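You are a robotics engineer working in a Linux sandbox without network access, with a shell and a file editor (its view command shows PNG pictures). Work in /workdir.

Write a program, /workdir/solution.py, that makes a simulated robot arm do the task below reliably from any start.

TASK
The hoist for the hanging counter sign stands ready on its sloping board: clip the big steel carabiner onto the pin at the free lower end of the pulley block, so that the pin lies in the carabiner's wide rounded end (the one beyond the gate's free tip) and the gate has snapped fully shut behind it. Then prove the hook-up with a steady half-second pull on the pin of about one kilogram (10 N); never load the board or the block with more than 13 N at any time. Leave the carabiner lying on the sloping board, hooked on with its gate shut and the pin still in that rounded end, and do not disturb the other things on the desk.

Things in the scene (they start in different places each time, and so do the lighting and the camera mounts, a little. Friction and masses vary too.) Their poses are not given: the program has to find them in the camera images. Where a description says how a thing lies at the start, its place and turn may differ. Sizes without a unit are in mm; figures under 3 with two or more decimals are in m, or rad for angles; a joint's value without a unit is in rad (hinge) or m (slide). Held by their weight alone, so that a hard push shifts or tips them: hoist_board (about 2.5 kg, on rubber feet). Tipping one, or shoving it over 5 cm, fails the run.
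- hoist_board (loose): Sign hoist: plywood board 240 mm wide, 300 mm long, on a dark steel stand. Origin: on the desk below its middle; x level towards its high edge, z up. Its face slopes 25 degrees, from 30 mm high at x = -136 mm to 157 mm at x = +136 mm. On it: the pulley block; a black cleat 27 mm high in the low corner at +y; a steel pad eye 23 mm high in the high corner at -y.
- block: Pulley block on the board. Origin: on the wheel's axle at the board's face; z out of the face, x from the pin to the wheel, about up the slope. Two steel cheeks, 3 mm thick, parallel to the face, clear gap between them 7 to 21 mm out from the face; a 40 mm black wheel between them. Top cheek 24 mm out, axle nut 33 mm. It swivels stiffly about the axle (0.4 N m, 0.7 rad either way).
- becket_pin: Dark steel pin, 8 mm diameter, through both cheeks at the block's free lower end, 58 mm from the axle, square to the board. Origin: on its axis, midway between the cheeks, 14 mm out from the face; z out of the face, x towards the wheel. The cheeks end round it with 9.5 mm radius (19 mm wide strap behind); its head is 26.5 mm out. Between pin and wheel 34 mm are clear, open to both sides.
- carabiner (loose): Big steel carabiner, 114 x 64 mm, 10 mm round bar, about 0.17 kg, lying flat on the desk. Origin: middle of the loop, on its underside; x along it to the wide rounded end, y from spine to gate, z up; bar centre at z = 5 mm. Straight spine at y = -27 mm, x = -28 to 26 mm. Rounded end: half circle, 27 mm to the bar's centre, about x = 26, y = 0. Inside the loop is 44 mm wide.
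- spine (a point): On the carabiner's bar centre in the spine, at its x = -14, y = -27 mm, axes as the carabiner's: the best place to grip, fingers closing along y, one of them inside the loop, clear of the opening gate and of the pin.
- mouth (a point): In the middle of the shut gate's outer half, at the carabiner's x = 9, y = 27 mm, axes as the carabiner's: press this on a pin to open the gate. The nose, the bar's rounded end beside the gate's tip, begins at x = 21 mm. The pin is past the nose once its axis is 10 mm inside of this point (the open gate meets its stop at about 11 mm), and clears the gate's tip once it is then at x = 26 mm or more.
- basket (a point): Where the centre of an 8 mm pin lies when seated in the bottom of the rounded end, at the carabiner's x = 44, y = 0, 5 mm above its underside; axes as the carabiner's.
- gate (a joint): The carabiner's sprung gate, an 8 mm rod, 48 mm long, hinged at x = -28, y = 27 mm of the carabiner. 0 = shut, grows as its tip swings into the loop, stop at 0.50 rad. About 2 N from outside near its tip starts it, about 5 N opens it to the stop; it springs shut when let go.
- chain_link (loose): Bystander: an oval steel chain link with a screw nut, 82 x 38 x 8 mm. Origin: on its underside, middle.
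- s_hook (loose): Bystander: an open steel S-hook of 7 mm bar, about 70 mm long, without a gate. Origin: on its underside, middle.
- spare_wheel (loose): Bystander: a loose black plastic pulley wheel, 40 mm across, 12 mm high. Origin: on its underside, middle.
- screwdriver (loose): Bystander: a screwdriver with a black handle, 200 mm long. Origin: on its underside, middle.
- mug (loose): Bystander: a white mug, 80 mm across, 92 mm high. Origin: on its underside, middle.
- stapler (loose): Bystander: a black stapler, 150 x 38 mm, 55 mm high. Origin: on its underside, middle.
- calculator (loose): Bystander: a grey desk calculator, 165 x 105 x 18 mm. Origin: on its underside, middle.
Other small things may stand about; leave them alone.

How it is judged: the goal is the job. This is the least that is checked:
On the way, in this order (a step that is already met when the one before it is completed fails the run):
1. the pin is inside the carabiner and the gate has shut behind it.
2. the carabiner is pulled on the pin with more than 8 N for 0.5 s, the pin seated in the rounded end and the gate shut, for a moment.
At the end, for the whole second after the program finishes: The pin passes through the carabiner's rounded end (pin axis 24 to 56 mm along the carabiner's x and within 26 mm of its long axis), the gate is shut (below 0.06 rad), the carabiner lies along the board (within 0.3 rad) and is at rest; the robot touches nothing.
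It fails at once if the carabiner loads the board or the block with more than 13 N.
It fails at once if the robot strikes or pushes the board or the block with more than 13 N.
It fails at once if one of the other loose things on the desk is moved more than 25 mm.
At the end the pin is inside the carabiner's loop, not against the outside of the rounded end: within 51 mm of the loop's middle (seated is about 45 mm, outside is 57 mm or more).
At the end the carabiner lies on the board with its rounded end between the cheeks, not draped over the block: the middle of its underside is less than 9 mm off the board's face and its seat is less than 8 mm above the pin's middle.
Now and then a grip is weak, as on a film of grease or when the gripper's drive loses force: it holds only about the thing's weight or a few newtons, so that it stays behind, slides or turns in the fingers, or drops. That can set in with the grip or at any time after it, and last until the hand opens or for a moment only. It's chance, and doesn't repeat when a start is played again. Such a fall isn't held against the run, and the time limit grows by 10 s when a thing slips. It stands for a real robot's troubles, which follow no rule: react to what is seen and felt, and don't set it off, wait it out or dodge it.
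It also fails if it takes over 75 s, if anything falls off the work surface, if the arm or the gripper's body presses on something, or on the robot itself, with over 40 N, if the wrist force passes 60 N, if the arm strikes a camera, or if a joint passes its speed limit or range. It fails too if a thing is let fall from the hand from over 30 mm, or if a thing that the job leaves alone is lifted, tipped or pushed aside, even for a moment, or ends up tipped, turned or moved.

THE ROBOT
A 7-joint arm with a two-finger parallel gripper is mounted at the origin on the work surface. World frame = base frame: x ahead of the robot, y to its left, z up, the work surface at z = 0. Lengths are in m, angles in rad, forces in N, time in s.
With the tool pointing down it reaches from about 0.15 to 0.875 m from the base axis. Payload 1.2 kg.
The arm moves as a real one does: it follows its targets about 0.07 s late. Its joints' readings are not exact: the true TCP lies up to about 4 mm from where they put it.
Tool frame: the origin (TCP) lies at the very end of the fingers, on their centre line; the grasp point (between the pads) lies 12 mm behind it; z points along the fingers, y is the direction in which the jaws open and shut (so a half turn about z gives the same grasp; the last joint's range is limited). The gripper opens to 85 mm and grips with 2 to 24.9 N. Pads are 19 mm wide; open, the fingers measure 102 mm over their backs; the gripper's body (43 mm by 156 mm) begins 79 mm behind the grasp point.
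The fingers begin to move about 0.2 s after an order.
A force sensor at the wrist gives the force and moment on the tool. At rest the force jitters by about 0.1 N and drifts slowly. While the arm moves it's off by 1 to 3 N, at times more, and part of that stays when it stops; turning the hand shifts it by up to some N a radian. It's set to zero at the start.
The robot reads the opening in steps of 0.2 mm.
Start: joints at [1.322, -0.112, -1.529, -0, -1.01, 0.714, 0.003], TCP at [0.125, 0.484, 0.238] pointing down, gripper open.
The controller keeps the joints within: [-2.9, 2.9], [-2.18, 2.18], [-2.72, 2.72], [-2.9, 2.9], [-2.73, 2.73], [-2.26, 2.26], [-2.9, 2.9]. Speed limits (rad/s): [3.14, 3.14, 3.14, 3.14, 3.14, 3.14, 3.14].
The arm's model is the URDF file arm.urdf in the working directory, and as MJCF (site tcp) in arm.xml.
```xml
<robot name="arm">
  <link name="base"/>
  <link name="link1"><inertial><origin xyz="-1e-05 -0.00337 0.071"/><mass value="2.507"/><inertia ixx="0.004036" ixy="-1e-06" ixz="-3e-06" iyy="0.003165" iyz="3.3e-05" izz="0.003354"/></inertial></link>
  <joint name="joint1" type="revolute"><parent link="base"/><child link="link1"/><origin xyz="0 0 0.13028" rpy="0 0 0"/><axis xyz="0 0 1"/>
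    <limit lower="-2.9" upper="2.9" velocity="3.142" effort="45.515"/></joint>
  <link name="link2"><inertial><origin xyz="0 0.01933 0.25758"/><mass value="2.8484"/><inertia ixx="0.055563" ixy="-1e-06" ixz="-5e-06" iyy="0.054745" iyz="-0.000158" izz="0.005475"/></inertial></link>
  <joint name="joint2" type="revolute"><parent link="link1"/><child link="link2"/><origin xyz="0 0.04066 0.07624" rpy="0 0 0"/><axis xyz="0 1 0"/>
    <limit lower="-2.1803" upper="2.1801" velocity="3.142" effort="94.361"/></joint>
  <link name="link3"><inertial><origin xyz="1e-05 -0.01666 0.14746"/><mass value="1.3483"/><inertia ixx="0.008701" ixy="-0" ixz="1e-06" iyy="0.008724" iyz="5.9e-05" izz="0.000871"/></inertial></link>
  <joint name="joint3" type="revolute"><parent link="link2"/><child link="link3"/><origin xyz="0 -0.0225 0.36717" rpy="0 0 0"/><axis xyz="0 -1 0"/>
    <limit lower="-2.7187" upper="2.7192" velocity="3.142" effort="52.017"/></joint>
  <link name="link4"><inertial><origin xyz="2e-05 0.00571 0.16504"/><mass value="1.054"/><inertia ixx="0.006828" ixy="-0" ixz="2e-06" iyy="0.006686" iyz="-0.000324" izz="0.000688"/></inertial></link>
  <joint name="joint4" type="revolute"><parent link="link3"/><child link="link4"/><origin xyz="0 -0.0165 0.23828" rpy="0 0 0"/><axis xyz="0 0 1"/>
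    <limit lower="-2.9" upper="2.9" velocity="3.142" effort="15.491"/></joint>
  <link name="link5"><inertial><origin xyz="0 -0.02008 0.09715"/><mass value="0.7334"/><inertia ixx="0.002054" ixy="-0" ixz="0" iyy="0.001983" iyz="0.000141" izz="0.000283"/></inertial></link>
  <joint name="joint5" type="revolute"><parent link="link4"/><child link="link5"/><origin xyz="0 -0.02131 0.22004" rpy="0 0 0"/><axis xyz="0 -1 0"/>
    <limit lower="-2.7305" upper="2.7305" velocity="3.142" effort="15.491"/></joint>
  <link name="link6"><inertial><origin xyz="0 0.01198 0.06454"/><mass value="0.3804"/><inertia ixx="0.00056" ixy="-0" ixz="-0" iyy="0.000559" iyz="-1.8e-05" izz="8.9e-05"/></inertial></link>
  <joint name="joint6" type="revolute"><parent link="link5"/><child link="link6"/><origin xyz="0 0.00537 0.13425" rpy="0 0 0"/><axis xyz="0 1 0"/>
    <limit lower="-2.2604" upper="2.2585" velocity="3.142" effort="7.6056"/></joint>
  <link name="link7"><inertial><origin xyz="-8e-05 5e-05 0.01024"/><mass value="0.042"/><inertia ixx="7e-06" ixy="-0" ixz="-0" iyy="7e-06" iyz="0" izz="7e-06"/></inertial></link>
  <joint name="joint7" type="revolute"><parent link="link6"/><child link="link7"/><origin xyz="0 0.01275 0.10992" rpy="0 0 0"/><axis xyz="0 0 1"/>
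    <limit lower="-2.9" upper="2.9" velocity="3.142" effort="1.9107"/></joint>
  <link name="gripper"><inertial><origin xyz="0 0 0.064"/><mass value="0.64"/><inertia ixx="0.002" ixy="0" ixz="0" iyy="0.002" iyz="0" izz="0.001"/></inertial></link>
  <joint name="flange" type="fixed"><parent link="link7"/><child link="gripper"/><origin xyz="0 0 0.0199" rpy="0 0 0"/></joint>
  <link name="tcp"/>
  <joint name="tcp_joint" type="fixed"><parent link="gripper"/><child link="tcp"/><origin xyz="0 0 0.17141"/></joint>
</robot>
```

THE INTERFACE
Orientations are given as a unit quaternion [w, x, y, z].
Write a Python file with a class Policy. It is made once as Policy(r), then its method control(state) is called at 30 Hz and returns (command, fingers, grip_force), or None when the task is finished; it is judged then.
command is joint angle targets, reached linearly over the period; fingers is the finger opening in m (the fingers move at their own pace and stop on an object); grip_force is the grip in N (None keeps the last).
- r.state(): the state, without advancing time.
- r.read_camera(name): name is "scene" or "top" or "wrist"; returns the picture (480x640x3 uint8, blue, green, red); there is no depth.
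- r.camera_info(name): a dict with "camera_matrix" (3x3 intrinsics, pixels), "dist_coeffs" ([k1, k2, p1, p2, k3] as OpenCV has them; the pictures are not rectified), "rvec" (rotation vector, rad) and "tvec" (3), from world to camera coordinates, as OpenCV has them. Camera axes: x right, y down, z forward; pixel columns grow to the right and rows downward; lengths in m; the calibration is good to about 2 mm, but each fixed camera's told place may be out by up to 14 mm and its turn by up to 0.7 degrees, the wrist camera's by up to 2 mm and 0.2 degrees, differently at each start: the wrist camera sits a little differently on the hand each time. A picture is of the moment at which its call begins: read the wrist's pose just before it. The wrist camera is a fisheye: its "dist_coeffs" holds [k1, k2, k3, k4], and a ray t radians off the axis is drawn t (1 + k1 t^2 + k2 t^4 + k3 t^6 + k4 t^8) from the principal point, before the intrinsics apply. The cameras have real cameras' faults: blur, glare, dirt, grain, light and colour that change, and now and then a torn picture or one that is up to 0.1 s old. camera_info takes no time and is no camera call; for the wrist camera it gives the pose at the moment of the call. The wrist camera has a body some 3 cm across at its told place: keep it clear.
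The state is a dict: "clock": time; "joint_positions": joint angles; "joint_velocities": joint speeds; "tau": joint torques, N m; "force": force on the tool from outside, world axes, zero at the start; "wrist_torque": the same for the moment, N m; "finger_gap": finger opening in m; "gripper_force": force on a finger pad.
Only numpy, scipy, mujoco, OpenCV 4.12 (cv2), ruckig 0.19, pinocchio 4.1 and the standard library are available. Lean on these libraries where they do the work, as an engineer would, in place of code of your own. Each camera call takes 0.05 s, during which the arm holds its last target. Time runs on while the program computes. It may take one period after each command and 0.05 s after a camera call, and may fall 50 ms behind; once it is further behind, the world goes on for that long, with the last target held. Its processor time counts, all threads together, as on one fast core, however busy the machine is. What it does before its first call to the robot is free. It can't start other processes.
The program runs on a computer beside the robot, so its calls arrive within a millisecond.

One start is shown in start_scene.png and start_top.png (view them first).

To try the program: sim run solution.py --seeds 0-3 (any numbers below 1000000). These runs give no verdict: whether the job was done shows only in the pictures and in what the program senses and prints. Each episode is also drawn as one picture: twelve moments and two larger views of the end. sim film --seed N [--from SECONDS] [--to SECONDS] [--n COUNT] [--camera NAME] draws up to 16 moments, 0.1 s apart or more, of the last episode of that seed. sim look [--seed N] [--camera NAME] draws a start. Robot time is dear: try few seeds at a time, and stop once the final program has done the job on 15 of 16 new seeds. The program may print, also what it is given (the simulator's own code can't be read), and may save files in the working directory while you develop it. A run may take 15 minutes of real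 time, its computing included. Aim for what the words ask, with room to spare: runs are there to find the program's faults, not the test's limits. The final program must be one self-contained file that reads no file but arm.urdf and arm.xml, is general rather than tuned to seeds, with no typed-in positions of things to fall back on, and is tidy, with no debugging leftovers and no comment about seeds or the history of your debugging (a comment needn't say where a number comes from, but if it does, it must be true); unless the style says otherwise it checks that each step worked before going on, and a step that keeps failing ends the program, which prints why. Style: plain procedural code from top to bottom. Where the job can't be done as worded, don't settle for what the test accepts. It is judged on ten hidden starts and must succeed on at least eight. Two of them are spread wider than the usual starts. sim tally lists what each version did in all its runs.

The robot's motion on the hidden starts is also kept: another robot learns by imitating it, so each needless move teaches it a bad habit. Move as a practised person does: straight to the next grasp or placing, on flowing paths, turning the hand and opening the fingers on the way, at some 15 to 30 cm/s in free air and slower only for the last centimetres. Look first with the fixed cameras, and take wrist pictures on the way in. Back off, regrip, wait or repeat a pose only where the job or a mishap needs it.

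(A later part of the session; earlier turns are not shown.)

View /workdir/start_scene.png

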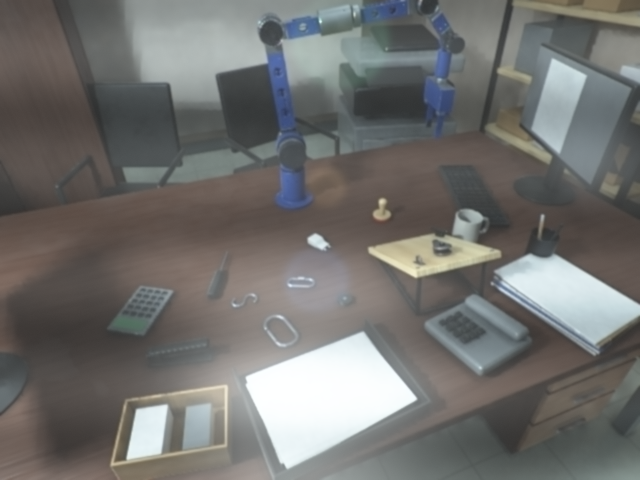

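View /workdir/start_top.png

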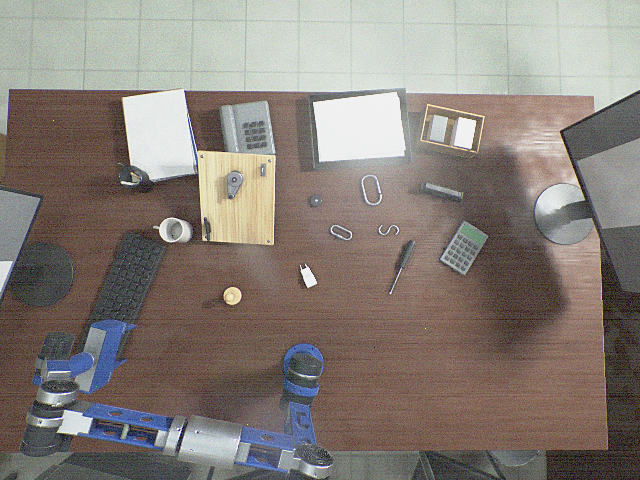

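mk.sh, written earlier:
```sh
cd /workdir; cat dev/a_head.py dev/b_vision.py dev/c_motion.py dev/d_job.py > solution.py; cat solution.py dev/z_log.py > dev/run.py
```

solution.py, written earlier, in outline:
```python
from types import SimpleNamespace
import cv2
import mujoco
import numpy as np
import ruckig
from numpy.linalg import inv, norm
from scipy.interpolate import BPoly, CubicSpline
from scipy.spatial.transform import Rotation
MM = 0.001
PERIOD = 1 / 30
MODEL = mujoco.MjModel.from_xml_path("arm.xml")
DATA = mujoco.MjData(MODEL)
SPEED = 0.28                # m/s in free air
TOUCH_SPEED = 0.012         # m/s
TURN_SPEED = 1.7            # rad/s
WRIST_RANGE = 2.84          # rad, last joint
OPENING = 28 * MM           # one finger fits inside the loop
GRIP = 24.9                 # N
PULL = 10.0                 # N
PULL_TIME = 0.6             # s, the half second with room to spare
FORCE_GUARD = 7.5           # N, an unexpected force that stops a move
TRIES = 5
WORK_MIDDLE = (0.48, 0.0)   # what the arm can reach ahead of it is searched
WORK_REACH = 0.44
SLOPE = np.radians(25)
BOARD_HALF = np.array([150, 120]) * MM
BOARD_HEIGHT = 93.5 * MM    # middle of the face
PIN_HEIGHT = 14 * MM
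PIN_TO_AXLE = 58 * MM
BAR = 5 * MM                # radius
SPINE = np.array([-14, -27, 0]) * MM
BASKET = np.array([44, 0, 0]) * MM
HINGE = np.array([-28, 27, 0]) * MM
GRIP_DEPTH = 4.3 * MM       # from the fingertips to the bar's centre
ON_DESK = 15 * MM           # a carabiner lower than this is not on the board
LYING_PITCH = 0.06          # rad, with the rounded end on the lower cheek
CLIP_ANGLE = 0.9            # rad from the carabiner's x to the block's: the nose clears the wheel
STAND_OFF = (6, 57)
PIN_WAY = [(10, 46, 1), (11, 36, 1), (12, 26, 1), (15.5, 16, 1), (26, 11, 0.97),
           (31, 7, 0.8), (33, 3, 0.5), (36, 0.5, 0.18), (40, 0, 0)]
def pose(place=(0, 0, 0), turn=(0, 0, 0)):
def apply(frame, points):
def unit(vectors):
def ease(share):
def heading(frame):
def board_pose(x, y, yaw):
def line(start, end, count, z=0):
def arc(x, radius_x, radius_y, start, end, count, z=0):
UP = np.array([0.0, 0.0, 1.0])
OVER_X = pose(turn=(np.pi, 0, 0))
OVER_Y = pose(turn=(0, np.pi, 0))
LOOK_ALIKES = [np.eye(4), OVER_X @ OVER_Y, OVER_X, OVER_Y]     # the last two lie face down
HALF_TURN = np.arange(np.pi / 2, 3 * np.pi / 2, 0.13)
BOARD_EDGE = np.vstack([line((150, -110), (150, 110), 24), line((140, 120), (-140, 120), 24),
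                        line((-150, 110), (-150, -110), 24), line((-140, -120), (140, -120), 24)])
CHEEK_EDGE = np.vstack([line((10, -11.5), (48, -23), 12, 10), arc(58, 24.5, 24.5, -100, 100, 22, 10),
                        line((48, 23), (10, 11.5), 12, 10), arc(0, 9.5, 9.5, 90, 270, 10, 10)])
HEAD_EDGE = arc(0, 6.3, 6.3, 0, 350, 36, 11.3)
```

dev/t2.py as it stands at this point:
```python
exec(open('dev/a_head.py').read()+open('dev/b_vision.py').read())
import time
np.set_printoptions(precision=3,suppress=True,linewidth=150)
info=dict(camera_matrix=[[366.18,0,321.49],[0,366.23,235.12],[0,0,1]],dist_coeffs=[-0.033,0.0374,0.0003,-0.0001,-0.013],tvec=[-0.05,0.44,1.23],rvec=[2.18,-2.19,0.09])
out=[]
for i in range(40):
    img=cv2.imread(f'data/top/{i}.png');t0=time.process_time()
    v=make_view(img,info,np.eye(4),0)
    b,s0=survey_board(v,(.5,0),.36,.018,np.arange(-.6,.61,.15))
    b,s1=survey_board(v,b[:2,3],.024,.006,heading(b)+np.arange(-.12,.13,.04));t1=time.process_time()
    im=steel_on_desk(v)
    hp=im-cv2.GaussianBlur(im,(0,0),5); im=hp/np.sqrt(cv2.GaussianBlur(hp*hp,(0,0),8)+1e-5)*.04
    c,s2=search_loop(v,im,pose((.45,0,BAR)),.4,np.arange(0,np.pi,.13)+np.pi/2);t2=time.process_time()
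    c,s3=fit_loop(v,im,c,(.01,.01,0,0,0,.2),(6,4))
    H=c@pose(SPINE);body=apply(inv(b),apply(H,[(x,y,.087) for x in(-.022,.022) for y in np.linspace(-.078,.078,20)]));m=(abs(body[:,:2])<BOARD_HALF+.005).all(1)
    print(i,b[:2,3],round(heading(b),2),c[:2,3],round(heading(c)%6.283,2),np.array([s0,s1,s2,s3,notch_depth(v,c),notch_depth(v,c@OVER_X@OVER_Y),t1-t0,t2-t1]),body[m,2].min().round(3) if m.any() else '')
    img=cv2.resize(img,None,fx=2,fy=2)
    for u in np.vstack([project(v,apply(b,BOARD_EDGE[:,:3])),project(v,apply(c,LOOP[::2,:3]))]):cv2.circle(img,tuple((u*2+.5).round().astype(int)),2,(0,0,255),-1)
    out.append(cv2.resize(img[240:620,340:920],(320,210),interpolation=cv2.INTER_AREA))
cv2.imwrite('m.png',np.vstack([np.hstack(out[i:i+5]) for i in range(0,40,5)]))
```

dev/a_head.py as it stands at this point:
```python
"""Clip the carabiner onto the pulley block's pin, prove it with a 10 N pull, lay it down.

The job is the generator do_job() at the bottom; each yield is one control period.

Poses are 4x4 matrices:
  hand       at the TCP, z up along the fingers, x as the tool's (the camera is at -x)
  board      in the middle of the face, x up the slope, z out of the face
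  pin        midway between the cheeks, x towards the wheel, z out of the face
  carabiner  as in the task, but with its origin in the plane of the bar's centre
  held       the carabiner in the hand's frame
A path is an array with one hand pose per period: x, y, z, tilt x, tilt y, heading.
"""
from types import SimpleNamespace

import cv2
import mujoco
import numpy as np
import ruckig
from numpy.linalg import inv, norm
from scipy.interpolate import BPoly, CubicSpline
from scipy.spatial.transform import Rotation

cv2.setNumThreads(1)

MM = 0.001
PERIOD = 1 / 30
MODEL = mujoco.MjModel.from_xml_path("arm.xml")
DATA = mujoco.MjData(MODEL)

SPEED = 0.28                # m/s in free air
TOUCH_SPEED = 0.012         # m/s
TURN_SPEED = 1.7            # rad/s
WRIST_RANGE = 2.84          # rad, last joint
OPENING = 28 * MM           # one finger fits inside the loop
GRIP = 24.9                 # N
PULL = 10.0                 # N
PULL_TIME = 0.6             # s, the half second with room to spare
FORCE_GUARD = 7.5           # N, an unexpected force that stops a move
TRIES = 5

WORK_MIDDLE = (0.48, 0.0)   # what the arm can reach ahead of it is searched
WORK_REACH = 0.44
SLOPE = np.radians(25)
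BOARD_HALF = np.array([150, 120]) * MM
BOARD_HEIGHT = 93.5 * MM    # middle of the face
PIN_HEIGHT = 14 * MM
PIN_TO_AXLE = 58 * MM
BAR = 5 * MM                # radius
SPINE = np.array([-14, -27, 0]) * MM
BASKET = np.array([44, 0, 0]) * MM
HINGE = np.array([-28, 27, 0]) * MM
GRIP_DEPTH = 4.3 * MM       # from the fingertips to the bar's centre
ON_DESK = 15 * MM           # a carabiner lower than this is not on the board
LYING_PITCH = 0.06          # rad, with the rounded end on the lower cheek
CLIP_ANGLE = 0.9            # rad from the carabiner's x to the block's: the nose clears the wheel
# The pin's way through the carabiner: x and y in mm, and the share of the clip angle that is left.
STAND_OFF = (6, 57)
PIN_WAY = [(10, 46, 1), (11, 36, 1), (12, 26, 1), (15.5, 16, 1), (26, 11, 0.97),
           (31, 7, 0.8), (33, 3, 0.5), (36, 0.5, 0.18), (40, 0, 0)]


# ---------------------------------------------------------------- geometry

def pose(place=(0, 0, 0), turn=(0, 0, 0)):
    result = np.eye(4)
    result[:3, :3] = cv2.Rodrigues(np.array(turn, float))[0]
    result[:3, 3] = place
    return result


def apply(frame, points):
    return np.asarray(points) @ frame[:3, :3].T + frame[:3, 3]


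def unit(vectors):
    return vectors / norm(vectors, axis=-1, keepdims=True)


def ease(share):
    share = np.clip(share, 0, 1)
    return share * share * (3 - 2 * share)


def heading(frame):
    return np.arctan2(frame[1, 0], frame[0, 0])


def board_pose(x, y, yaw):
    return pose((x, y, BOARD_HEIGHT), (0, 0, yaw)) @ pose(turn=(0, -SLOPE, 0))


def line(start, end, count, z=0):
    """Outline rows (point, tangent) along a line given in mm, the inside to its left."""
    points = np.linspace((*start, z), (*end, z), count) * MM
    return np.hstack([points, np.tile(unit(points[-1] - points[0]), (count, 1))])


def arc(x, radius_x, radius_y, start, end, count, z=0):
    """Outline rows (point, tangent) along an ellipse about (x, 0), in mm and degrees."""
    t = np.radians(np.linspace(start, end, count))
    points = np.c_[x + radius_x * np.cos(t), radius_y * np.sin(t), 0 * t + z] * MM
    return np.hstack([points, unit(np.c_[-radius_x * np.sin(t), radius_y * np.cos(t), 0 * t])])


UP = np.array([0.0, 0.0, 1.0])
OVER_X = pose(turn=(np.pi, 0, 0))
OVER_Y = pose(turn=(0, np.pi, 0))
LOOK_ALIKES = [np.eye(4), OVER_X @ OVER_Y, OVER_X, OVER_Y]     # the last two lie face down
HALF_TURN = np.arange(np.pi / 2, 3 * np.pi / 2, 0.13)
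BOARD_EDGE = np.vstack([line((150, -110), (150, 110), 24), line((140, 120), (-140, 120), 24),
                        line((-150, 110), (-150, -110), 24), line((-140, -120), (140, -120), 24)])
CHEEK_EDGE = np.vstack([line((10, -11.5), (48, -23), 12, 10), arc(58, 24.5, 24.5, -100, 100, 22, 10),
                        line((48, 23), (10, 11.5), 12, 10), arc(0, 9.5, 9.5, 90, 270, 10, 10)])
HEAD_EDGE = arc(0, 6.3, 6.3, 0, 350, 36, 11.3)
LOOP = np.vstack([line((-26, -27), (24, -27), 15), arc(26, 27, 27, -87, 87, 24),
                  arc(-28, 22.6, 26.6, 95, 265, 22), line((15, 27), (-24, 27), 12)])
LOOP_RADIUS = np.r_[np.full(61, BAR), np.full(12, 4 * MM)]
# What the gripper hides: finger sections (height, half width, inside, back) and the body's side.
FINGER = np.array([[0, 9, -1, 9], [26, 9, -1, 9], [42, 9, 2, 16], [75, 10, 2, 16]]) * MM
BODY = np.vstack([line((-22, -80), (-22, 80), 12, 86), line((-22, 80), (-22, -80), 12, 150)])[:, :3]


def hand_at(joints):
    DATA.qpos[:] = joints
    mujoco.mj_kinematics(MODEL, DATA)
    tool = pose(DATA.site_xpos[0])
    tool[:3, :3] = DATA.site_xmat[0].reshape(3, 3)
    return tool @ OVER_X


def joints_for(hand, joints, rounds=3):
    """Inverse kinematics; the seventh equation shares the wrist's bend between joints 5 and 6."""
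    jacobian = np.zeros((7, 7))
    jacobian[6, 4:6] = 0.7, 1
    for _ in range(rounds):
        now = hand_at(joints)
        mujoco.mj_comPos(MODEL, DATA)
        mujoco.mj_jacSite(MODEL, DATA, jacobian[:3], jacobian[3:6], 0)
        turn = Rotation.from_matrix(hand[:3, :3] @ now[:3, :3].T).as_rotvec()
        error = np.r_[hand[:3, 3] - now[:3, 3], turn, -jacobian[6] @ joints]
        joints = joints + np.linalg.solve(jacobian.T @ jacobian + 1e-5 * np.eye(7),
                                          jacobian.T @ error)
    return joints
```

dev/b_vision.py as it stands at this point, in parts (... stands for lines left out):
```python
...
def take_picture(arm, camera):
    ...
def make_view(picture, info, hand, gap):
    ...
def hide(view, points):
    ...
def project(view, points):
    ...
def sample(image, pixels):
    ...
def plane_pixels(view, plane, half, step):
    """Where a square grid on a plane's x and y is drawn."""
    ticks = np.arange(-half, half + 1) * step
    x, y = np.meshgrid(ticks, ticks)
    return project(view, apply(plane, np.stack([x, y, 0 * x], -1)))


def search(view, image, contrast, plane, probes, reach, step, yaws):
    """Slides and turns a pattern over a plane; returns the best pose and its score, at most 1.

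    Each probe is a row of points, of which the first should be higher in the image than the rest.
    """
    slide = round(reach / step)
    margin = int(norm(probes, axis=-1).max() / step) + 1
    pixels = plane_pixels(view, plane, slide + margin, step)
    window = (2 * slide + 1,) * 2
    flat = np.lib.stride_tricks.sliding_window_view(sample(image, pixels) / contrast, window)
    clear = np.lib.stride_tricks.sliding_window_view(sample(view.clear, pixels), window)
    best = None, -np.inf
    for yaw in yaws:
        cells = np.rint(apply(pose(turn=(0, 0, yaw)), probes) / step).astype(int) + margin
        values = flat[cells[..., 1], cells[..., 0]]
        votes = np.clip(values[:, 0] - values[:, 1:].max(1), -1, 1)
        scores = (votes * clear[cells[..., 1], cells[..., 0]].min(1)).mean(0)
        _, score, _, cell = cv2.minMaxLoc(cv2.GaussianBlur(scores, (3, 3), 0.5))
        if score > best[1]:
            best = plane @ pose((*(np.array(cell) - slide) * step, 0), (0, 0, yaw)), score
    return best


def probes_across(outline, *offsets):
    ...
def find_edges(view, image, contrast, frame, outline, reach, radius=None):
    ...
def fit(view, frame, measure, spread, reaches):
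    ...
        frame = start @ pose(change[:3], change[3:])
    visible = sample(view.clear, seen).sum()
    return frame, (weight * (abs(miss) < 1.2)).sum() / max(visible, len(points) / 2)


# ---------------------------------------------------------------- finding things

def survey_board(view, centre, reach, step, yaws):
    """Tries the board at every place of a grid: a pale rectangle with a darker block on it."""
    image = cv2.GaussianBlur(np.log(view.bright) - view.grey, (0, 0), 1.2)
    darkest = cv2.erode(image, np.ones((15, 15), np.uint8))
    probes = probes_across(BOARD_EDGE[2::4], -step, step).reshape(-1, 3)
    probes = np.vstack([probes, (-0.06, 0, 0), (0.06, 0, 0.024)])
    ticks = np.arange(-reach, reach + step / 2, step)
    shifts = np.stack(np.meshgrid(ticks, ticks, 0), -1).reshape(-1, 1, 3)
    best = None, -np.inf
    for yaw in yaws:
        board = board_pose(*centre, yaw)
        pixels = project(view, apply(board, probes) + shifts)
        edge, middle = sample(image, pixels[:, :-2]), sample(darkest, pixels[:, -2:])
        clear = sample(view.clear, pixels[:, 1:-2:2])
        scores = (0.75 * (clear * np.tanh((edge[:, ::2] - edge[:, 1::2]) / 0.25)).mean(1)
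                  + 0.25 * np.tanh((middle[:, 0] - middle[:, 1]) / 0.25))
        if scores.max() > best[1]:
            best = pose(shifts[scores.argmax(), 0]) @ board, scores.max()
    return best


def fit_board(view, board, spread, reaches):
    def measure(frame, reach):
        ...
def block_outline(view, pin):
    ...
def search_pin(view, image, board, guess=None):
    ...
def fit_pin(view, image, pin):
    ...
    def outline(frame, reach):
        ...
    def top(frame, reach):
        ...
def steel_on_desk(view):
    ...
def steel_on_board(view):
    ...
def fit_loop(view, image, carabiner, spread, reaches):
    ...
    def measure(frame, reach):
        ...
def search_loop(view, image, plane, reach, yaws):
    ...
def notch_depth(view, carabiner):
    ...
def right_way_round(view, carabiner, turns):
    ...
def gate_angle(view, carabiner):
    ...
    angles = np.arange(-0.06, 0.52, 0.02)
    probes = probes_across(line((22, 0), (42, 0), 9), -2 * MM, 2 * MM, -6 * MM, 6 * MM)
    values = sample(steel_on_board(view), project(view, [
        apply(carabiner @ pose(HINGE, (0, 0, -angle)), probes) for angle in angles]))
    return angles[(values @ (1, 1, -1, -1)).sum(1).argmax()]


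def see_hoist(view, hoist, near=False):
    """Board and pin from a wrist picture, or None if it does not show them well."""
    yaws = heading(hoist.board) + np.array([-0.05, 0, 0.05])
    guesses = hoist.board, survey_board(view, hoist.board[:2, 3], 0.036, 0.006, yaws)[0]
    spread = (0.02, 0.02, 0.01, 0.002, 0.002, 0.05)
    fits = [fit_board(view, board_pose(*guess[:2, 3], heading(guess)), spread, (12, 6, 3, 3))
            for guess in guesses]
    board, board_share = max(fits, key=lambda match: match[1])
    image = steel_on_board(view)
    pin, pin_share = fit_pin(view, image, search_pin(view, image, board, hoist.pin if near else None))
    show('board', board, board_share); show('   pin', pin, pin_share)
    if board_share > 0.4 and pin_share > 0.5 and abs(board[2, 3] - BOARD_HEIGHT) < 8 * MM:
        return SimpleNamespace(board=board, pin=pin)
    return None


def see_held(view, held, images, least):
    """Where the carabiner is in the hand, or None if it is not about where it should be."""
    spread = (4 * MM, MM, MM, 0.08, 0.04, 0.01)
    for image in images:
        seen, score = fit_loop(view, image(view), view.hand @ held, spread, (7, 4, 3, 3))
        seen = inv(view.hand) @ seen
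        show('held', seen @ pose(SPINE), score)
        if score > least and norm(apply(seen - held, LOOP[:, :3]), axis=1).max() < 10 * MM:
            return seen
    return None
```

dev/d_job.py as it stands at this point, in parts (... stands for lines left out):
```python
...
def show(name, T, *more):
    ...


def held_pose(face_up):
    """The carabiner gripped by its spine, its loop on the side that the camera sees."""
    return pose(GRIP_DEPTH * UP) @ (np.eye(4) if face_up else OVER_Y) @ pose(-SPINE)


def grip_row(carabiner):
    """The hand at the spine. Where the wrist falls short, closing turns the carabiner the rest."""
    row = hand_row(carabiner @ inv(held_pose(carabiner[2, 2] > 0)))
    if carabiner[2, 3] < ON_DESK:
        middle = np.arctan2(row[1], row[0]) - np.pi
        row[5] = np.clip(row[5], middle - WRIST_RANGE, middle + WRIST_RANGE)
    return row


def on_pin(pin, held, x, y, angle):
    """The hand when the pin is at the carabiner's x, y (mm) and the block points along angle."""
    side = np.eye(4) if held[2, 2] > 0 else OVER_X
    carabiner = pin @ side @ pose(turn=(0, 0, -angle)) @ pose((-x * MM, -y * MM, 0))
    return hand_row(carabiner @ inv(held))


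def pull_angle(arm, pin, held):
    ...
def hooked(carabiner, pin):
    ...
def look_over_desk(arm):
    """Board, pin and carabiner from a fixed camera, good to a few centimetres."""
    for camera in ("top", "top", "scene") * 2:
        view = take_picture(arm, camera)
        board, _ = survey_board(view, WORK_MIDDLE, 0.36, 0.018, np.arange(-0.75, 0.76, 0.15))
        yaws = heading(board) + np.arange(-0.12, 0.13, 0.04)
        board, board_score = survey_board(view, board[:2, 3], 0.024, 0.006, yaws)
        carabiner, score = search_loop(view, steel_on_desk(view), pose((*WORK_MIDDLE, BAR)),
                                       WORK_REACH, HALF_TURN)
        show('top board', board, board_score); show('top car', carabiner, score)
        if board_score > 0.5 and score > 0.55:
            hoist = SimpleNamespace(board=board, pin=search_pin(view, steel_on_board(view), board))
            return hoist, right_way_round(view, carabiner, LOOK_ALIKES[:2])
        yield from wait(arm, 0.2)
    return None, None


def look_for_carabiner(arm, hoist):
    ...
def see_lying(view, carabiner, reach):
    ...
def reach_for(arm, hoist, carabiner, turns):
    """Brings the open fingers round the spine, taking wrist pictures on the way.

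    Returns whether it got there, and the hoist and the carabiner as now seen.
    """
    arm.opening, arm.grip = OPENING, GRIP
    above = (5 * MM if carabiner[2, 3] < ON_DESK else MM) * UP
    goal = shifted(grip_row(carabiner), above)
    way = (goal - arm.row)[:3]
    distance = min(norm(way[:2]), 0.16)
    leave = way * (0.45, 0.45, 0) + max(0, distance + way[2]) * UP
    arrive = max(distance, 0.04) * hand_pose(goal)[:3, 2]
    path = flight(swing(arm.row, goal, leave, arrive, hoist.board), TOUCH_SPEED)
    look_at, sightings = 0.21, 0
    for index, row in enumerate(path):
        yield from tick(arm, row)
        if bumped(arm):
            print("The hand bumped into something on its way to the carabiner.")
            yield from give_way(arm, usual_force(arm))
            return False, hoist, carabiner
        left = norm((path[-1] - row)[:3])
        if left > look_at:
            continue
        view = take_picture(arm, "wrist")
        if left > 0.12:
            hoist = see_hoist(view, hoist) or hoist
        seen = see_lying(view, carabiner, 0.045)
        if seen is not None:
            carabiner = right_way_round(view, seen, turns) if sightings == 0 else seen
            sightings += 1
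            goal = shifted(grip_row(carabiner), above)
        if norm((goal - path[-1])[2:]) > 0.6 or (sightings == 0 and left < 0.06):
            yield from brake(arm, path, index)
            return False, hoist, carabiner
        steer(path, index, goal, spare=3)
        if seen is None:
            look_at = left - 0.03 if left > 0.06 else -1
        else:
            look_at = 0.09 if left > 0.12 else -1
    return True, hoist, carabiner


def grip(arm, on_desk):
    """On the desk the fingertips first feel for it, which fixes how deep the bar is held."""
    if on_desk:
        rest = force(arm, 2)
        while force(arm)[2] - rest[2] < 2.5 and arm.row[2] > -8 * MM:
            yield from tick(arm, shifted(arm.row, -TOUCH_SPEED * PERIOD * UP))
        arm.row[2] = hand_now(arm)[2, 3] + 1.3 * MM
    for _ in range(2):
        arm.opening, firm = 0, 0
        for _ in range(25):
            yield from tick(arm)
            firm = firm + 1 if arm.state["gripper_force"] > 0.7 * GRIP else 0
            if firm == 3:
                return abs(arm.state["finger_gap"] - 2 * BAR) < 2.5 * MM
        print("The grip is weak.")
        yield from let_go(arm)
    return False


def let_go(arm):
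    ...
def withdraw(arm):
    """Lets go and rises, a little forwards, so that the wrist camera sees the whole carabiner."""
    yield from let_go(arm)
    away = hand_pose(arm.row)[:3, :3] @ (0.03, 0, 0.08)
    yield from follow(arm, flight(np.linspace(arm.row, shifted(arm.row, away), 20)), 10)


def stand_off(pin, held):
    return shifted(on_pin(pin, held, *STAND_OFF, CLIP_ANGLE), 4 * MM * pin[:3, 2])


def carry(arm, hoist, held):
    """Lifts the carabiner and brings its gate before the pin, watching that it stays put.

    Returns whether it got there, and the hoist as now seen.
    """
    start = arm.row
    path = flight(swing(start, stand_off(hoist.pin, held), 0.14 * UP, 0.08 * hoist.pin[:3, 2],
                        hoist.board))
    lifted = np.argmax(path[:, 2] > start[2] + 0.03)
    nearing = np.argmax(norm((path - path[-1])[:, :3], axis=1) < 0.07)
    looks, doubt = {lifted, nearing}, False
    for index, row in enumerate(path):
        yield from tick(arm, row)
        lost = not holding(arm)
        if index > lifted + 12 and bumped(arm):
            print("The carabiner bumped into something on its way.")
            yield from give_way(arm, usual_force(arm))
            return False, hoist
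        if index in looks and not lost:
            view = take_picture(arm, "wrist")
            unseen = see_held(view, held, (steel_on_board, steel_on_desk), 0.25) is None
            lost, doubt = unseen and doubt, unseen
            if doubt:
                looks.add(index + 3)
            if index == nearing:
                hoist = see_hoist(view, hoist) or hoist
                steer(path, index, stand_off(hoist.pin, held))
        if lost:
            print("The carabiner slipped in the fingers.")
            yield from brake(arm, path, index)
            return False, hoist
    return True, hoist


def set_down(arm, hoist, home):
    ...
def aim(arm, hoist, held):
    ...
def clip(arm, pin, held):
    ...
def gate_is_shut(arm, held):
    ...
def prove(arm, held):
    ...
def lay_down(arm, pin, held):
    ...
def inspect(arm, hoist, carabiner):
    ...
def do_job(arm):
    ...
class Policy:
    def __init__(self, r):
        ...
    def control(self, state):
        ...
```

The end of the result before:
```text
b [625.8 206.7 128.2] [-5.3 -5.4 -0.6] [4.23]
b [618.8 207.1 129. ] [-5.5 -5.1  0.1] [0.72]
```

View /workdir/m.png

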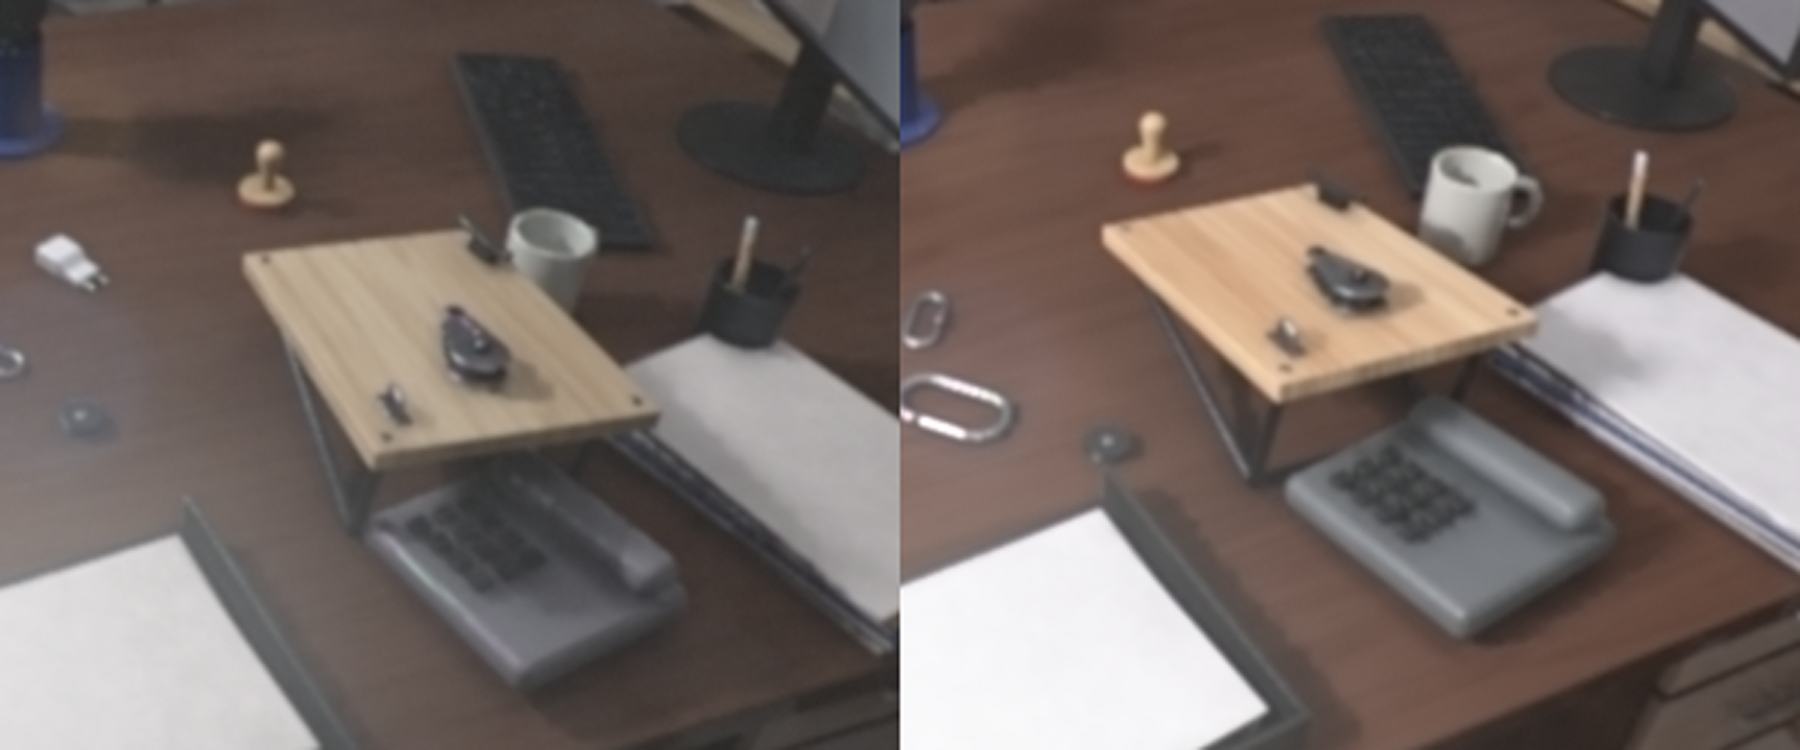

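```bash
cd /workdir; python3 - <<'E'
exec(open('dev/ed.py').read())
sub('dev/a_head.py',("def board_pose","def line",'''def board_pose(x, y, yaw, lean=0.0):
    """A stand that is jammed against something may lean over its rear feet, flattening the slope."""
    height = BOARD_HEIGHT * np.cos(lean) + BOARD_FEET * abs(np.sin(lean))
    return pose((x, y, height), (0, 0, yaw)) @ pose(turn=(0, lean - SLOPE, 0))


def board_lean(board):
    lean = SLOPE - np.arcsin(board[2, 0])
    return lean if abs(lean) > 0.025 else 0.0


'''),("PIN_HEIGHT =","BOARD_FEET = 120 * MM       # from its middle\nPIN_HEIGHT ="),("PIN_TO_AXLE = 58 * MM\n",""))
sub('dev/b_vision.py',("reach, step, yaws):\n    \"\"\"Tries","reach, step, yaws, leans):\n    \"\"\"Tries"),
("    for yaw in yaws:\n        board = board_pose(*centre, yaw)","    for yaw, lean in product(yaws, leans):\n        board = board_pose(*centre, yaw, lean)"),
("def see_hoist","def see_held",'''def find_board(view):
    """The board anywhere in a fixed camera's picture, and its score."""
    board, _ = survey_board(view, WORK_MIDDLE, 0.36, 0.018, np.arange(-0.75, 0.76, 0.15), [0])
    yaws = heading(board) + np.arange(-0.12, 0.13, 0.04)
    board, score = survey_board(view, board[:2, 3], 0.03, 0.006, yaws, np.arange(-0.1, 0.45, 0.1))
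    board, _ = fit_board(view, board, (0.02, 0.02, 0.02, 0.01, 0.1, 0.05), (12, 9, 9))
    return board_pose(*board[:2, 3], heading(board), board_lean(board)), score


def see_hoist(view, hoist, near=False):
    """Board and pin from a wrist picture, or None if it does not show them well."""
    yaws, lean = heading(hoist.board) + np.array([-0.04, 0, 0.04]), board_lean(hoist.board)
    guesses = hoist.board, survey_board(view, hoist.board[:2, 3], 0.036, 0.006, yaws, [lean])[0]
    fits = [fit_board(view, guess, (0.02, 0.02, 0.01, 0.005, 0.03, 0.05), (14, 8, 4, 3))
            for guess in guesses]
    board, board_share = max(fits, key=lambda match: match[1])
    if not board_lean(board):
        board, board_share = fit_board(view, board_pose(*board[:2, 3], heading(board)),
                                       (0.01, 0.01, 0.01, 0.002, 0.002, 0.05), (8, 3, 3))
    image = steel_on_board(view)
    pin, pin_share = fit_pin(view, image, search_pin(view, image, board, hoist.pin if near else None))
    show('board', board, board_share); show('   pin', pin, pin_share)
    if board_share > 0.5 and pin_share > 0.5:
        return SimpleNamespace(board=board, pin=pin, sure=True)
    return None


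def glimpse_hoist(view, hoist):
    """The hoist as seen in passing, unless its height or heading betrays an old picture."""
    seen = see_hoist(view, hoist)
    if seen is None:
        return hoist
    height = board_pose(0, 0, 0, board_lean(seen.board))[2, 3]
    old = (abs(seen.board[2, 3] - height) > 8 * MM
           or abs(heading(seen.board) - heading(hoist.board)) > 0.04)
    return hoist if old else seen


'''))
sub('dev/a_head.py',("from types","from itertools import product\nfrom types"))
sub('dev/d_job.py',
("def grip_row","def on_pin",'''def grip_row(arm, carabiner):
    """The hand at the spine. Where the wrist falls short, closing turns the carabiner the rest."""
    row = hand_row(carabiner @ inv(held_pose(carabiner[2, 2] > 0)))
    if carabiner[2, 3] < ON_DESK:
        middle = np.arctan2(row[1], row[0]) - np.pi
        wanted = row[5] + np.array([-2, 0, 2]) * np.pi
        possible = np.clip(wanted, middle - WRIST_RANGE, middle + WRIST_RANGE)
        row[5] = possible[np.argmin(abs(possible - wanted) + 0.03 * abs(possible - arm.row[5]))]
    return row


'''),
("grip_row(carabiner)","grip_row(arm, carabiner)"),
('''    return np.clip(0.8 * (hoist''','''    if board_lean(hoist.board):
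        return 0.0
    return np.clip(0.8 * (hoist'''),
("        board, _ = survey_board(view, WORK","        carabiner, score = search_loop","        board, board_score = find_board(view)\n"),
("            hoist = SimpleNamespace(board=board, pin=search_pin(view, steel_on_board(view), board))\n","            pin = search_pin(view, steel_on_board(view), board)\n            hoist = SimpleNamespace(board=board, pin=pin, sure=False)\n"),
("    look_at, sightings = 0.21, 0\n","    passing = norm(path[:, :3] - apply(hoist.board, 0.25 * UP), axis=1).argmin()\n    look_at, sightings = 0.15, 0\n"),
("        left = norm((path[-1] - row)[:3])\n","        if not hoist.sure and index in (passing, passing + 6):\n            hoist = glimpse_hoist(take_picture(arm, \"wrist\"), hoist)\n        left = norm((path[-1] - row)[:3])\n"),
("        if left > 0.12:\n            hoist = see_hoist(view, hoist) or hoist\n",""),
("look_at = 0.09 if left > 0.12 else -1","look_at = 0.065 if left > 0.1 else -1"),
("+ 0.7 * MM","+ 1.3 * MM"),
("def stand_off","def carry",'''def stand_off(hoist, held):
    """The gate just short of the pin, or well above that while the pin's place is uncertain."""
    height = (4 if hoist.sure else 40) * MM
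    return shifted(on_pin(hoist.pin, held, *STAND_OFF, CLIP_ANGLE), height * hoist.pin[:3, 2])


'''),
("stand_off(hoist.pin, ","stand_off(hoist, "),
("hoist = see_hoist(view, hoist) or hoist","hoist = glimpse_hoist(view, hoist)"),
("    looks, doubt, firm = {lifted, nearing}, False, True\n","    looks, doubt, weak = {lifted, nearing}, False, 0\n"),
('''        if firm and not firmly(arm):
            looks.add(index + 3)
        lost, firm = not holding(arm), firmly(arm)
''','''        weak = 0 if firmly(arm) else weak + 1
        if weak == 1:
            looks.add(index + 3)
        lost = not holding(arm) or (weak > 2 and index <= lifted)
'''),
("def aim","def clip",'''def aim(arm, hoist, grasp):
    """Pin and carabiner from one still picture, so that the camera's own error cancels."""
    for attempt in range(5):
        yield from wait(arm, 0.16, hold_height=True)
        if not holding(arm):
            break
        view = take_picture(arm, "wrist")
        seen = see_hoist(view, hoist, near=hoist.sure and attempt < 3)
        if seen is None:
            continue
        hoist = seen
        held = see_held(view, pose(sight_error(arm, hoist) * UP) @ grasp, [steel_on_board], 0.4)
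        if held is None:
            continue
        if norm((stand_off(hoist, held) - arm.row)[:3]) < 14 * MM:
            return hoist, held
        yield from move(arm, stand_off(hoist, held), 0.06, limit=5)
    print("The pin or the carabiner is not seen where it should be.")
    return hoist, None


'''))
E
sh dev/mk.sh; cat > dev/t7.py <<'E'
import sys;sys.path.insert(0,'.')
from solution import *
info=dict(camera_matrix=[[366.18,0,321.49],[0,366.23,235.12],[0,0,1]],dist_coeffs=[-0.033,0.0374,0.0003,-0.0001,-0.013],tvec=[-0.05,0.44,1.23],rvec=[2.18,-2.19,0.09])
for i in range(40):
    v=make_view(cv2.imread(f'data/top/{i}.png'),info,np.eye(4),0);b,s=find_board(v);p=inv(b)@search_pin(v,steel_on_board(v),b)
    print(i,(b[:2,3]*1e3).round(),'%.2f %.2f'%(board_lean(b),s),(p[:2,3]*1e3).round(),end=' | ' if i%2==0 else '\n')
E
python3 dev/t7.py;  sim run dev/run.py --seeds 7,25,12,17 > o.txt; grep -v -e 'top car' -e drawn o.txt | cut -c1-130
```

```text
0 [545. 136.] 0.00 0.95 [22. -8.] | 1 [532. 196.] 0.00 0.97 [ 16. -10.]
2 [546. 220.] 0.00 0.96 [20. 16.] | 3 [482.  78.] 0.00 0.97 [16. 14.]
4 [516. 102.] 0.00 0.98 [ 14. -10.] | 5 [496. 251.] 0.00 0.94 [ 20. -14.]
6 [495. 197.] 0.00 0.97 [20. 24.] | 7 [603. 172.] 0.29 0.99 [20.  6.]
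8 [550. 209.] -0.05 0.97 [22.  6.] | 9 [523. 131.] 0.00 0.87 [18.  4.]
10 [578. 149.] -0.05 0.98 [18. 10.] | 11 [509. 233.] 0.00 0.73 [-0. -2.]
12 [544. 181.] -0.03 0.98 [20.  2.] | 13 [521. 250.] -0.05 0.96 [18. 14.]
14 [513. 156.] -0.05 0.97 [ 20. -10.] | 15 [559. 190.] 0.00 0.99 [16.  8.]
16 [462. 184.] 0.00 0.98 [ 14. -14.] | 17 [560. 172.] -0.03 0.96 [ 20. -12.]
18 [522. 132.] -0.03 0.92 [16.  8.] | 19 [543. 244.] -0.03 0.98 [18.  2.]
20 [511. 225.] -0.03 0.98 [18. 20.] | 21 [476. 215.] 0.00 0.99 [24.  6.]
22 [543. 174.] 0.00 0.98 [20. -4.] | 23 [558. 176.] -0.03 0.98 [18. 16.]
24 [558. 168.] 0.00 0.98 [20. 16.] | 25 [633. 217.] 0.34 0.98 [14.  6.]
26 [571. 193.] -0.04 0.99 [16.  6.] | 27 [492. 170.] 0.00 0.97 [16. -4.]
28 [495. 104.] 0.00 0.98 [ 14. -12.] | 29 [509. 183.] 0.00 0.98 [ 18. -10.]
30 [532. 239.] 0.00 0.98 [18. -2.] | 31 [493. 136.] 0.00 0.98 [ 18. -16.]
32 [544. 176.] -0.03 0.91 [20.  8.] | 33 [524. 144.] 0.00 0.98 [20.  0.]
34 [518. 219.] 0.00 0.99 [16.  2.] | 35 [466. 140.] 0.00 0.98 [20.  4.]
36 [562. 203.] -0.03 0.93 [ 24. -12.] | 37 [507. 160.] 0.00 0.95 [22. 16.]
38 [581. 172.] -0.03 0.99 [ 20. -16.] | 39 [543. 245.] 0.00 0.97 [ 16. -10.]
seed 7: ran (43.43 s, 0.7 s of it while the program computed)
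  peaks (forces smoothed over 0.04 s; joint_speed as a share of its limit): {'wrist_N': 9.97, 'joint_speed': 0.32}
  printed:
    [0.00] data/r18274907.pkl
    [0.00] top board [592.2 185.  122.2] [-0.7 -9.5  0. ] [0.99]
    [2.42] board [544.7 197.3 114. ] [ -0.1 -11.5   0.3] [0.4]
    [2.42]    pin [531.3 206.1 125.6] [ -5.6 -11.5   1.4] [0.83]
    [2.67] board [548.1 198.3 111.6] [ -5.8 -10.1   1.1] [0.55]
    [2.67]    pin [534.1 204.2 123.4] [ -3.3 -10.2   0.7] [0.83]
    [3.15] lying [ 516.6 -107.9    5.5] [-138.1   -0.     0. ] [ 0.74  1.    0.67  0.06  0.   -0.  ]
    [3.60] lying [ 516.9 -106.3    6.5] [-138.1   -0.     0. ] [0.78 1.   0.58 0.01 0.   0.01]
    [5.88] held [ 0.9 -0.2  4.7] [-0.3  1.7 -4.9] [0.97]
    [7.20] held [ 0.9 -0.9  4.4] [ 0.  -0.1 -2. ] [0.93]
    [7.20] board [554.2 197.1 113.3] [ -5.7 -10.5   0.8] [0.35]
    [7.20]    pin [534.8 204.8 123.8] [ -2.8 -10.6   0.3] [0.78]
    [8.35] board [548.5 192.5 116.8] [  2.  -11.1  -0.1] [0.41]
    [8.35]    pin [530.8 204.8 127.7] [ -6.2 -11.    1.5] [0.76]
    [8.57] board [552.8 197.4 109. ] [  1.4 -12.3   0. ] [0.43]
    [8.57]    pin [536.1 205.5 119.7] [ -5.5 -12.2   1.5] [0.76]
    [8.78] board [546.1 196.9 108.1] [ -0.2 -14.6   0.4] [0.46]
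    [8.78]    pin [536.3 205.5 120. ] [ -5.5 -14.5   1.7] [0.85]
    [9.00] board [552.4 194.4 114.5] [  2.  -11.1  -0.1] [0.42]
    [9.00]    pin [532.3 205.4 124.9] [ -6.2 -11.    1.5] [0.77]
    [9.22] board [549.  193.8 114.5] [  1.5 -12.1   0. ] [0.39]
    [9.22]    pin [532.3 205.2 125.4] [ -5.9 -12.    1.6] [0.75]
    [9.22] The pin or the carabiner is not seen where it should be.
    [15.37] wrist [ 516. -108.    5.] [-135.9    0.     0. ] [0.82]
    [15.37] wrist [705.6 114.6 148.4] [-136.3    6.8    6.6] [0.24]
    [15.68] lying [ 515.8 -105.5    5.6] [-137.7    0.     0. ] [ 0.8   1.    0.63  0.01 -0.   -0.01]
    [15.99] board [585.9 196.2 117.3] [  5.2 -11.   -0.7] [0.31]
    [15.99]    pin [554.3 196.7 125.4] [ 20.4 -10.4  -3.5] [0.44]
    [16.24] board [582.5 193.1 120.4] [  5.7 -10.5  -0.7] [0.34]
    [16.24]    pin [539.7 181.6 126.7] [ 18.1 -10.1  -2.9] [0.36]
    [18.52] held [ 1.1 -0.2  4.7] [-0.4  2.1 -4.6] [0.99]
    [19.84] held [ 1.3 -0.8  4.5] [ 0.1 -0.8 -1.6] [0.92]
    [19.84] board [554.8 195.8 116.6] [ -5.5 -10.2   0.8] [0.31]
    [19.84]    pin [533.3 204.6 126.9] [ -2.6 -10.2   0.3] [0.83]
    [20.99] board [550.1 197.3 108.9] [ -6.1 -11.6   0.9] [0.58]
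    [20.99]    pin [535.6 205.3 120.2] [ -5.5 -11.6   0.8] [0.84]
    [20.99] held [ 0.6 -0.5  4.5] [ 0.2 -1.  -2.4] [0.12]
    [21.21] board [537.3 206.   94.2] [ -6.4 -22.7   0.9] [0.9]
    [21.21]    pin [543.2 205.9 111.8] [ -5.9 -22.7   0.7] [0.86]
    [21.21] held [ 1.8 -0.6  4.5] [  0.3  -0.9 -10.5] [0.15]
    [21.43] board [534.  206.8  93.1] [ -6.1 -25.   -0. ] [0.93]
    [21.43]    pin [543.2 205.7 112.8] [ -5.9 -25.   -0.1] [0.96]
    [21.43] held [ 1.8 -0.5  4.2] [  0.3  -1.  -10.1] [0.1]
    [21.64] board [534.  206.7  93. ] [ -6.1 -25.    0. ] [0.93]
    [21.64]    pin [543.1 205.7 112.7] [ -6.  -25.   -0.1] [0.95]
    [21.64] held [ 1.6 -0.4  4.2] [  0.2  -0.8 -10. ] [0.13]
    [21.86] board [534.  206.8  92.9] [ -6.1 -25.    0. ] [0.95]
    [21.86]    pin [543.2 205.6 112.7] [ -6.1 -25.   -0. ] [0.93]
    [21.86] held [ 0.7 -0.3  4.2] [ 0.2 -1.2 -2.6] [0.08]
    [21.86] The pin or the carabiner is not seen where it should be.
    [28.01] wrist [ 516. -105.    5.] [-135.9    0.     0. ] [0.8]
    [28.01] wrist [454.  100.7  68.9] [173.2  25.   -0.3] [0.19]
    [28.27] lying [ 514.4 -105.1    5.6] [-137.2    0.     0. ] [ 0.83  1.    0.66  0.01 -0.01 -0.01]
    [31.02] held [ 0.4 -0.4  4.7] [-0.3  1.9 -4.5] [0.99]
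    [32.40] held [ 0.5 -1.   4.2] [-0.  -0.9  0.2] [1.]
    [32.40] board [532.9 207.9  93.8] [ -5.6 -25.    0. ] [0.82]
    [32.40]    pin [542.1 205.9 113.6] [ -5.4 -25.   -0. ] [0.89]
    [33.45] board [533.8 206.6  93.3] [ -6. -25.   0.] [0.89]
    [33.45]    pin [543.3 205.4 113.2] [ -5.1 -25.   -0.4] [0.96]
    [33.45] held [ 0.7 -0.7  4.1] [ 0.  -0.9 -0.7] [1.]
    [37.13] held [ 0.3 -1.   4.1] [-0.   0.3 -1.3] [1.]
    [37.13] pin in car [37.6 -0.7  1.8] [-0.1 -1.   0.4] [0.]
    [39.18] pull 0.63 4.3 [10.1 -0.6 -1.7]
    [42.08] lying [506.1 208.   91.3] [ -6.3 -28.4   0.2] [ 0.77  0.95  0.72 -0.01 -0.02 -0.01]
    [42.08] pin in car [43.2  1.5  1.5] [1.  3.4 0. ] [0.]
    [42.08] Done: the carabiner is hooked on, proved and lying on the board.
seed 25: ran (19.02 s, 0.31 s of it while the program computed)
  peaks (forces smoothed over 0.04 s; joint_speed as a share of its limit): {'wrist_N': 10.81, 'joint_speed': 0.29}
  printed:
    [0.00] data/r18274890.pkl
    [0.00] top board [609.7 202.3 130.1] [-5.1 -4.2  0. ] [0.98]
    [2.33] board [612.9 206.6 129.4] [-5.9 -6.3  0.1] [0.89]
    [2.33]    pin [635.3 209.6 145.9] [-10.6  -6.2   0.6] [0.78]
    [3.51] lying [ 444.  -258.8    4.8] [-162.7    0.     0. ] [0.89 1.   0.48 0.02 0.03 0.02]
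    [3.96] lying [ 444.9 -257.9    4.7] [-162.7    0.     0. ] [ 0.78  1.    0.51  0.01 -0.   -0.05]
    [6.21] held [ 0.4 -1.4  4.1] [ 0.1 -0.6 -2.6] [1.]
    [8.19] held [ 0.7 -1.5  4.1] [-0.  -0.3 -1.7] [1.]
    [8.19] board [622.7 207.9 129. ] [-5.1 -4.7  0.1] [0.79]
    [8.19]    pin [640.  212.3 144.5] [-10.7  -4.6   0.5] [0.76]
    [9.24] board [623.4 206.1 127.9] [-5.5 -4.8  0.2] [0.97]
    [9.24]    pin [640.8 210.8 143.4] [-11.8  -4.8   0.7] [0.95]
    [9.24] held [ 1.  -1.4  4.1] [ 0.   0.2 -1.7] [1.]
    [12.96] held [ 0.6 -1.6  4.1] [ 0.1 -0.2 -0.9] [1.]
    [12.96] pin in car [37.6  0.8 -0.6] [-0.1  0.5 -0.8] [0.]
    [14.78] pull 0.63 3.4 [ 9.9  1.3 -1.8]
    [17.68] lying [599.5 217.9 135.7] [-12.3  -8.2   0.8] [ 0.75  0.91  0.67  0.   -0.01 -0.05]
    [17.68] pin in car [42.5  2.   1.6] [0.5 3.4 0. ] [0.]
    [17.68] Done: the carabiner is hooked on, proved and lying on the board.
seed 12: ran (17.82 s, 0.27 s of it while the program computed)
  peaks (forces smoothed over 0.04 s; joint_speed as a share of its limit): {'wrist_N': 9.81, 'joint_speed': 0.26}
  printed:
    [0.00] data/r18275041.pkl
    [0.00] top board [544.2 176.5  93.5] [ -6.1 -25.    0. ] [0.99]
    [2.18] board [542.3 173.   93.3] [ -5.5 -25.    0. ] [0.89]
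    [2.18]    pin [552.3 171.7 113.4] [ -4.9 -25.   -0.3] [1.]
    [2.77] lying [484.5 -39.3   2.5] [-128.7    0.    -0. ] [ 0.62  1.    0.5  -0.01  0.15  0.08]
    [3.22] lying [482.5 -32.3   6. ] [-127.5   -0.    -0. ] [0.79 1.   0.55 0.01 0.03 0.06]
    [5.47] held [ 0.7 -0.1  4.4] [-0.   0.4 -1.5] [1.]
    [6.65] held [ 0.2 -0.3  4.4] [ 0.   0.2 -1. ] [1.]
    [6.65] board [541.8 174.   93.9] [ -5.1 -25.    0. ] [0.88]
    [6.65]    pin [551.8 172.7 114. ] [ -6.2 -25.    0.5] [0.92]
    [7.67] board [542.3 172.8  93.6] [ -5.5 -25.    0. ] [0.89]
    [7.67]    pin [552.6 172.  113.9] [ -6.4 -25.    0.4] [0.95]
    [7.67] held [ 0.2 -0.1  4.6] [-0.   1.1 -1.2] [1.]
    [11.35] held [-0.2 -0.5  4.5] [-0.   1.7  0.2] [1.]
    [11.35] pin in car [36.6 -1.4 -0.4] [-0.2 -0.2 -1.6] [0.]
    [13.50] pull 0.63 5.5 [ 9.7 -0.  -1.6]
    [16.47] lying [514.5 175.2  91.5] [ -7.3 -28.4   0.8] [ 0.78  0.92  0.66 -0.02  0.01 -0.03]
    [16.47] pin in car [44.3  1.8  1.5] [ 0.8  3.4 -0. ] [0.]
    [16.47] Done: the carabiner is hooked on, proved and lying on the board.
seed 17: ran (19.15 s, 0.27 s of it while the program computed)
  peaks (forces smoothed over 0.04 s; joint_speed as a share of its limit): {'wrist_N': 9.64, 'joint_speed': 0.32}
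  printed:
    [0.00] data/r18275728.pkl
    [0.00] top board [533.6 195.2  93.5] [ -2.2 -25.    0. ] [0.97]
    [2.18] board [546.3 188.5  94.5] [ -2.4 -25.    0. ] [0.97]
    [2.18]    pin [557.  173.2 115.2] [ 13.1 -24.2  -6.5] [1.]
    [3.53] lying [ 625.5 -194.7    6.1] [-166.7   -0.     0. ] [ 0.84  0.93  0.84  0.04 -0.   -0.  ]
    [3.98] lying [ 625.7 -193.     6.5] [-165.8    0.     0. ] [ 0.74  0.96  0.62 -0.    0.   -0.02]
    [6.20] held [ 0.5 -0.1  4.8] [ 0.4 -1.9 -3.5] [1.]
    [8.08] held [-0.1  0.   4.9] [ 0.   0.1 -2.2] [1.]
    [8.08] board [544.5 189.4  95.2] [ -2.4 -25.    0. ] [0.72]
    [8.08]    pin [555.1 173.9 115.8] [ 13.8 -24.1  -6.7] [0.91]
    [9.17] board [545.7 188.6  94.3] [ -2.2 -25.    0.1] [0.76]
    [9.17]    pin [556.2 172.8 114.9] [ 13.8 -24.2  -6.6] [0.92]
    [9.17] held [ 0.4 -0.   5.1] [ 0.   0.6 -2.2] [1.]
    [12.65] held [ 0.3 -0.7  4.9] [ 0.   0.8 -0.8] [1.]
    [12.65] pin in car [38.  -0.2 -1.1] [ 6.6  0.3 -1.4] [0.]
    [14.73] pull 0.63 4.5 [ 9.8  0.5 -2.3]
    [17.80] lying [518.4 167.4  92.8] [  6.  -28.2  -3.3] [ 0.77  0.92  0.67 -0.    0.03  0.08]
    [17.80] pin in car [44.   1.4  1.5] [7.3 3.4 0.4] [0.]
    [17.80] Done: the carabiner is hooked on, proved and lying on the board.
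4 run
```

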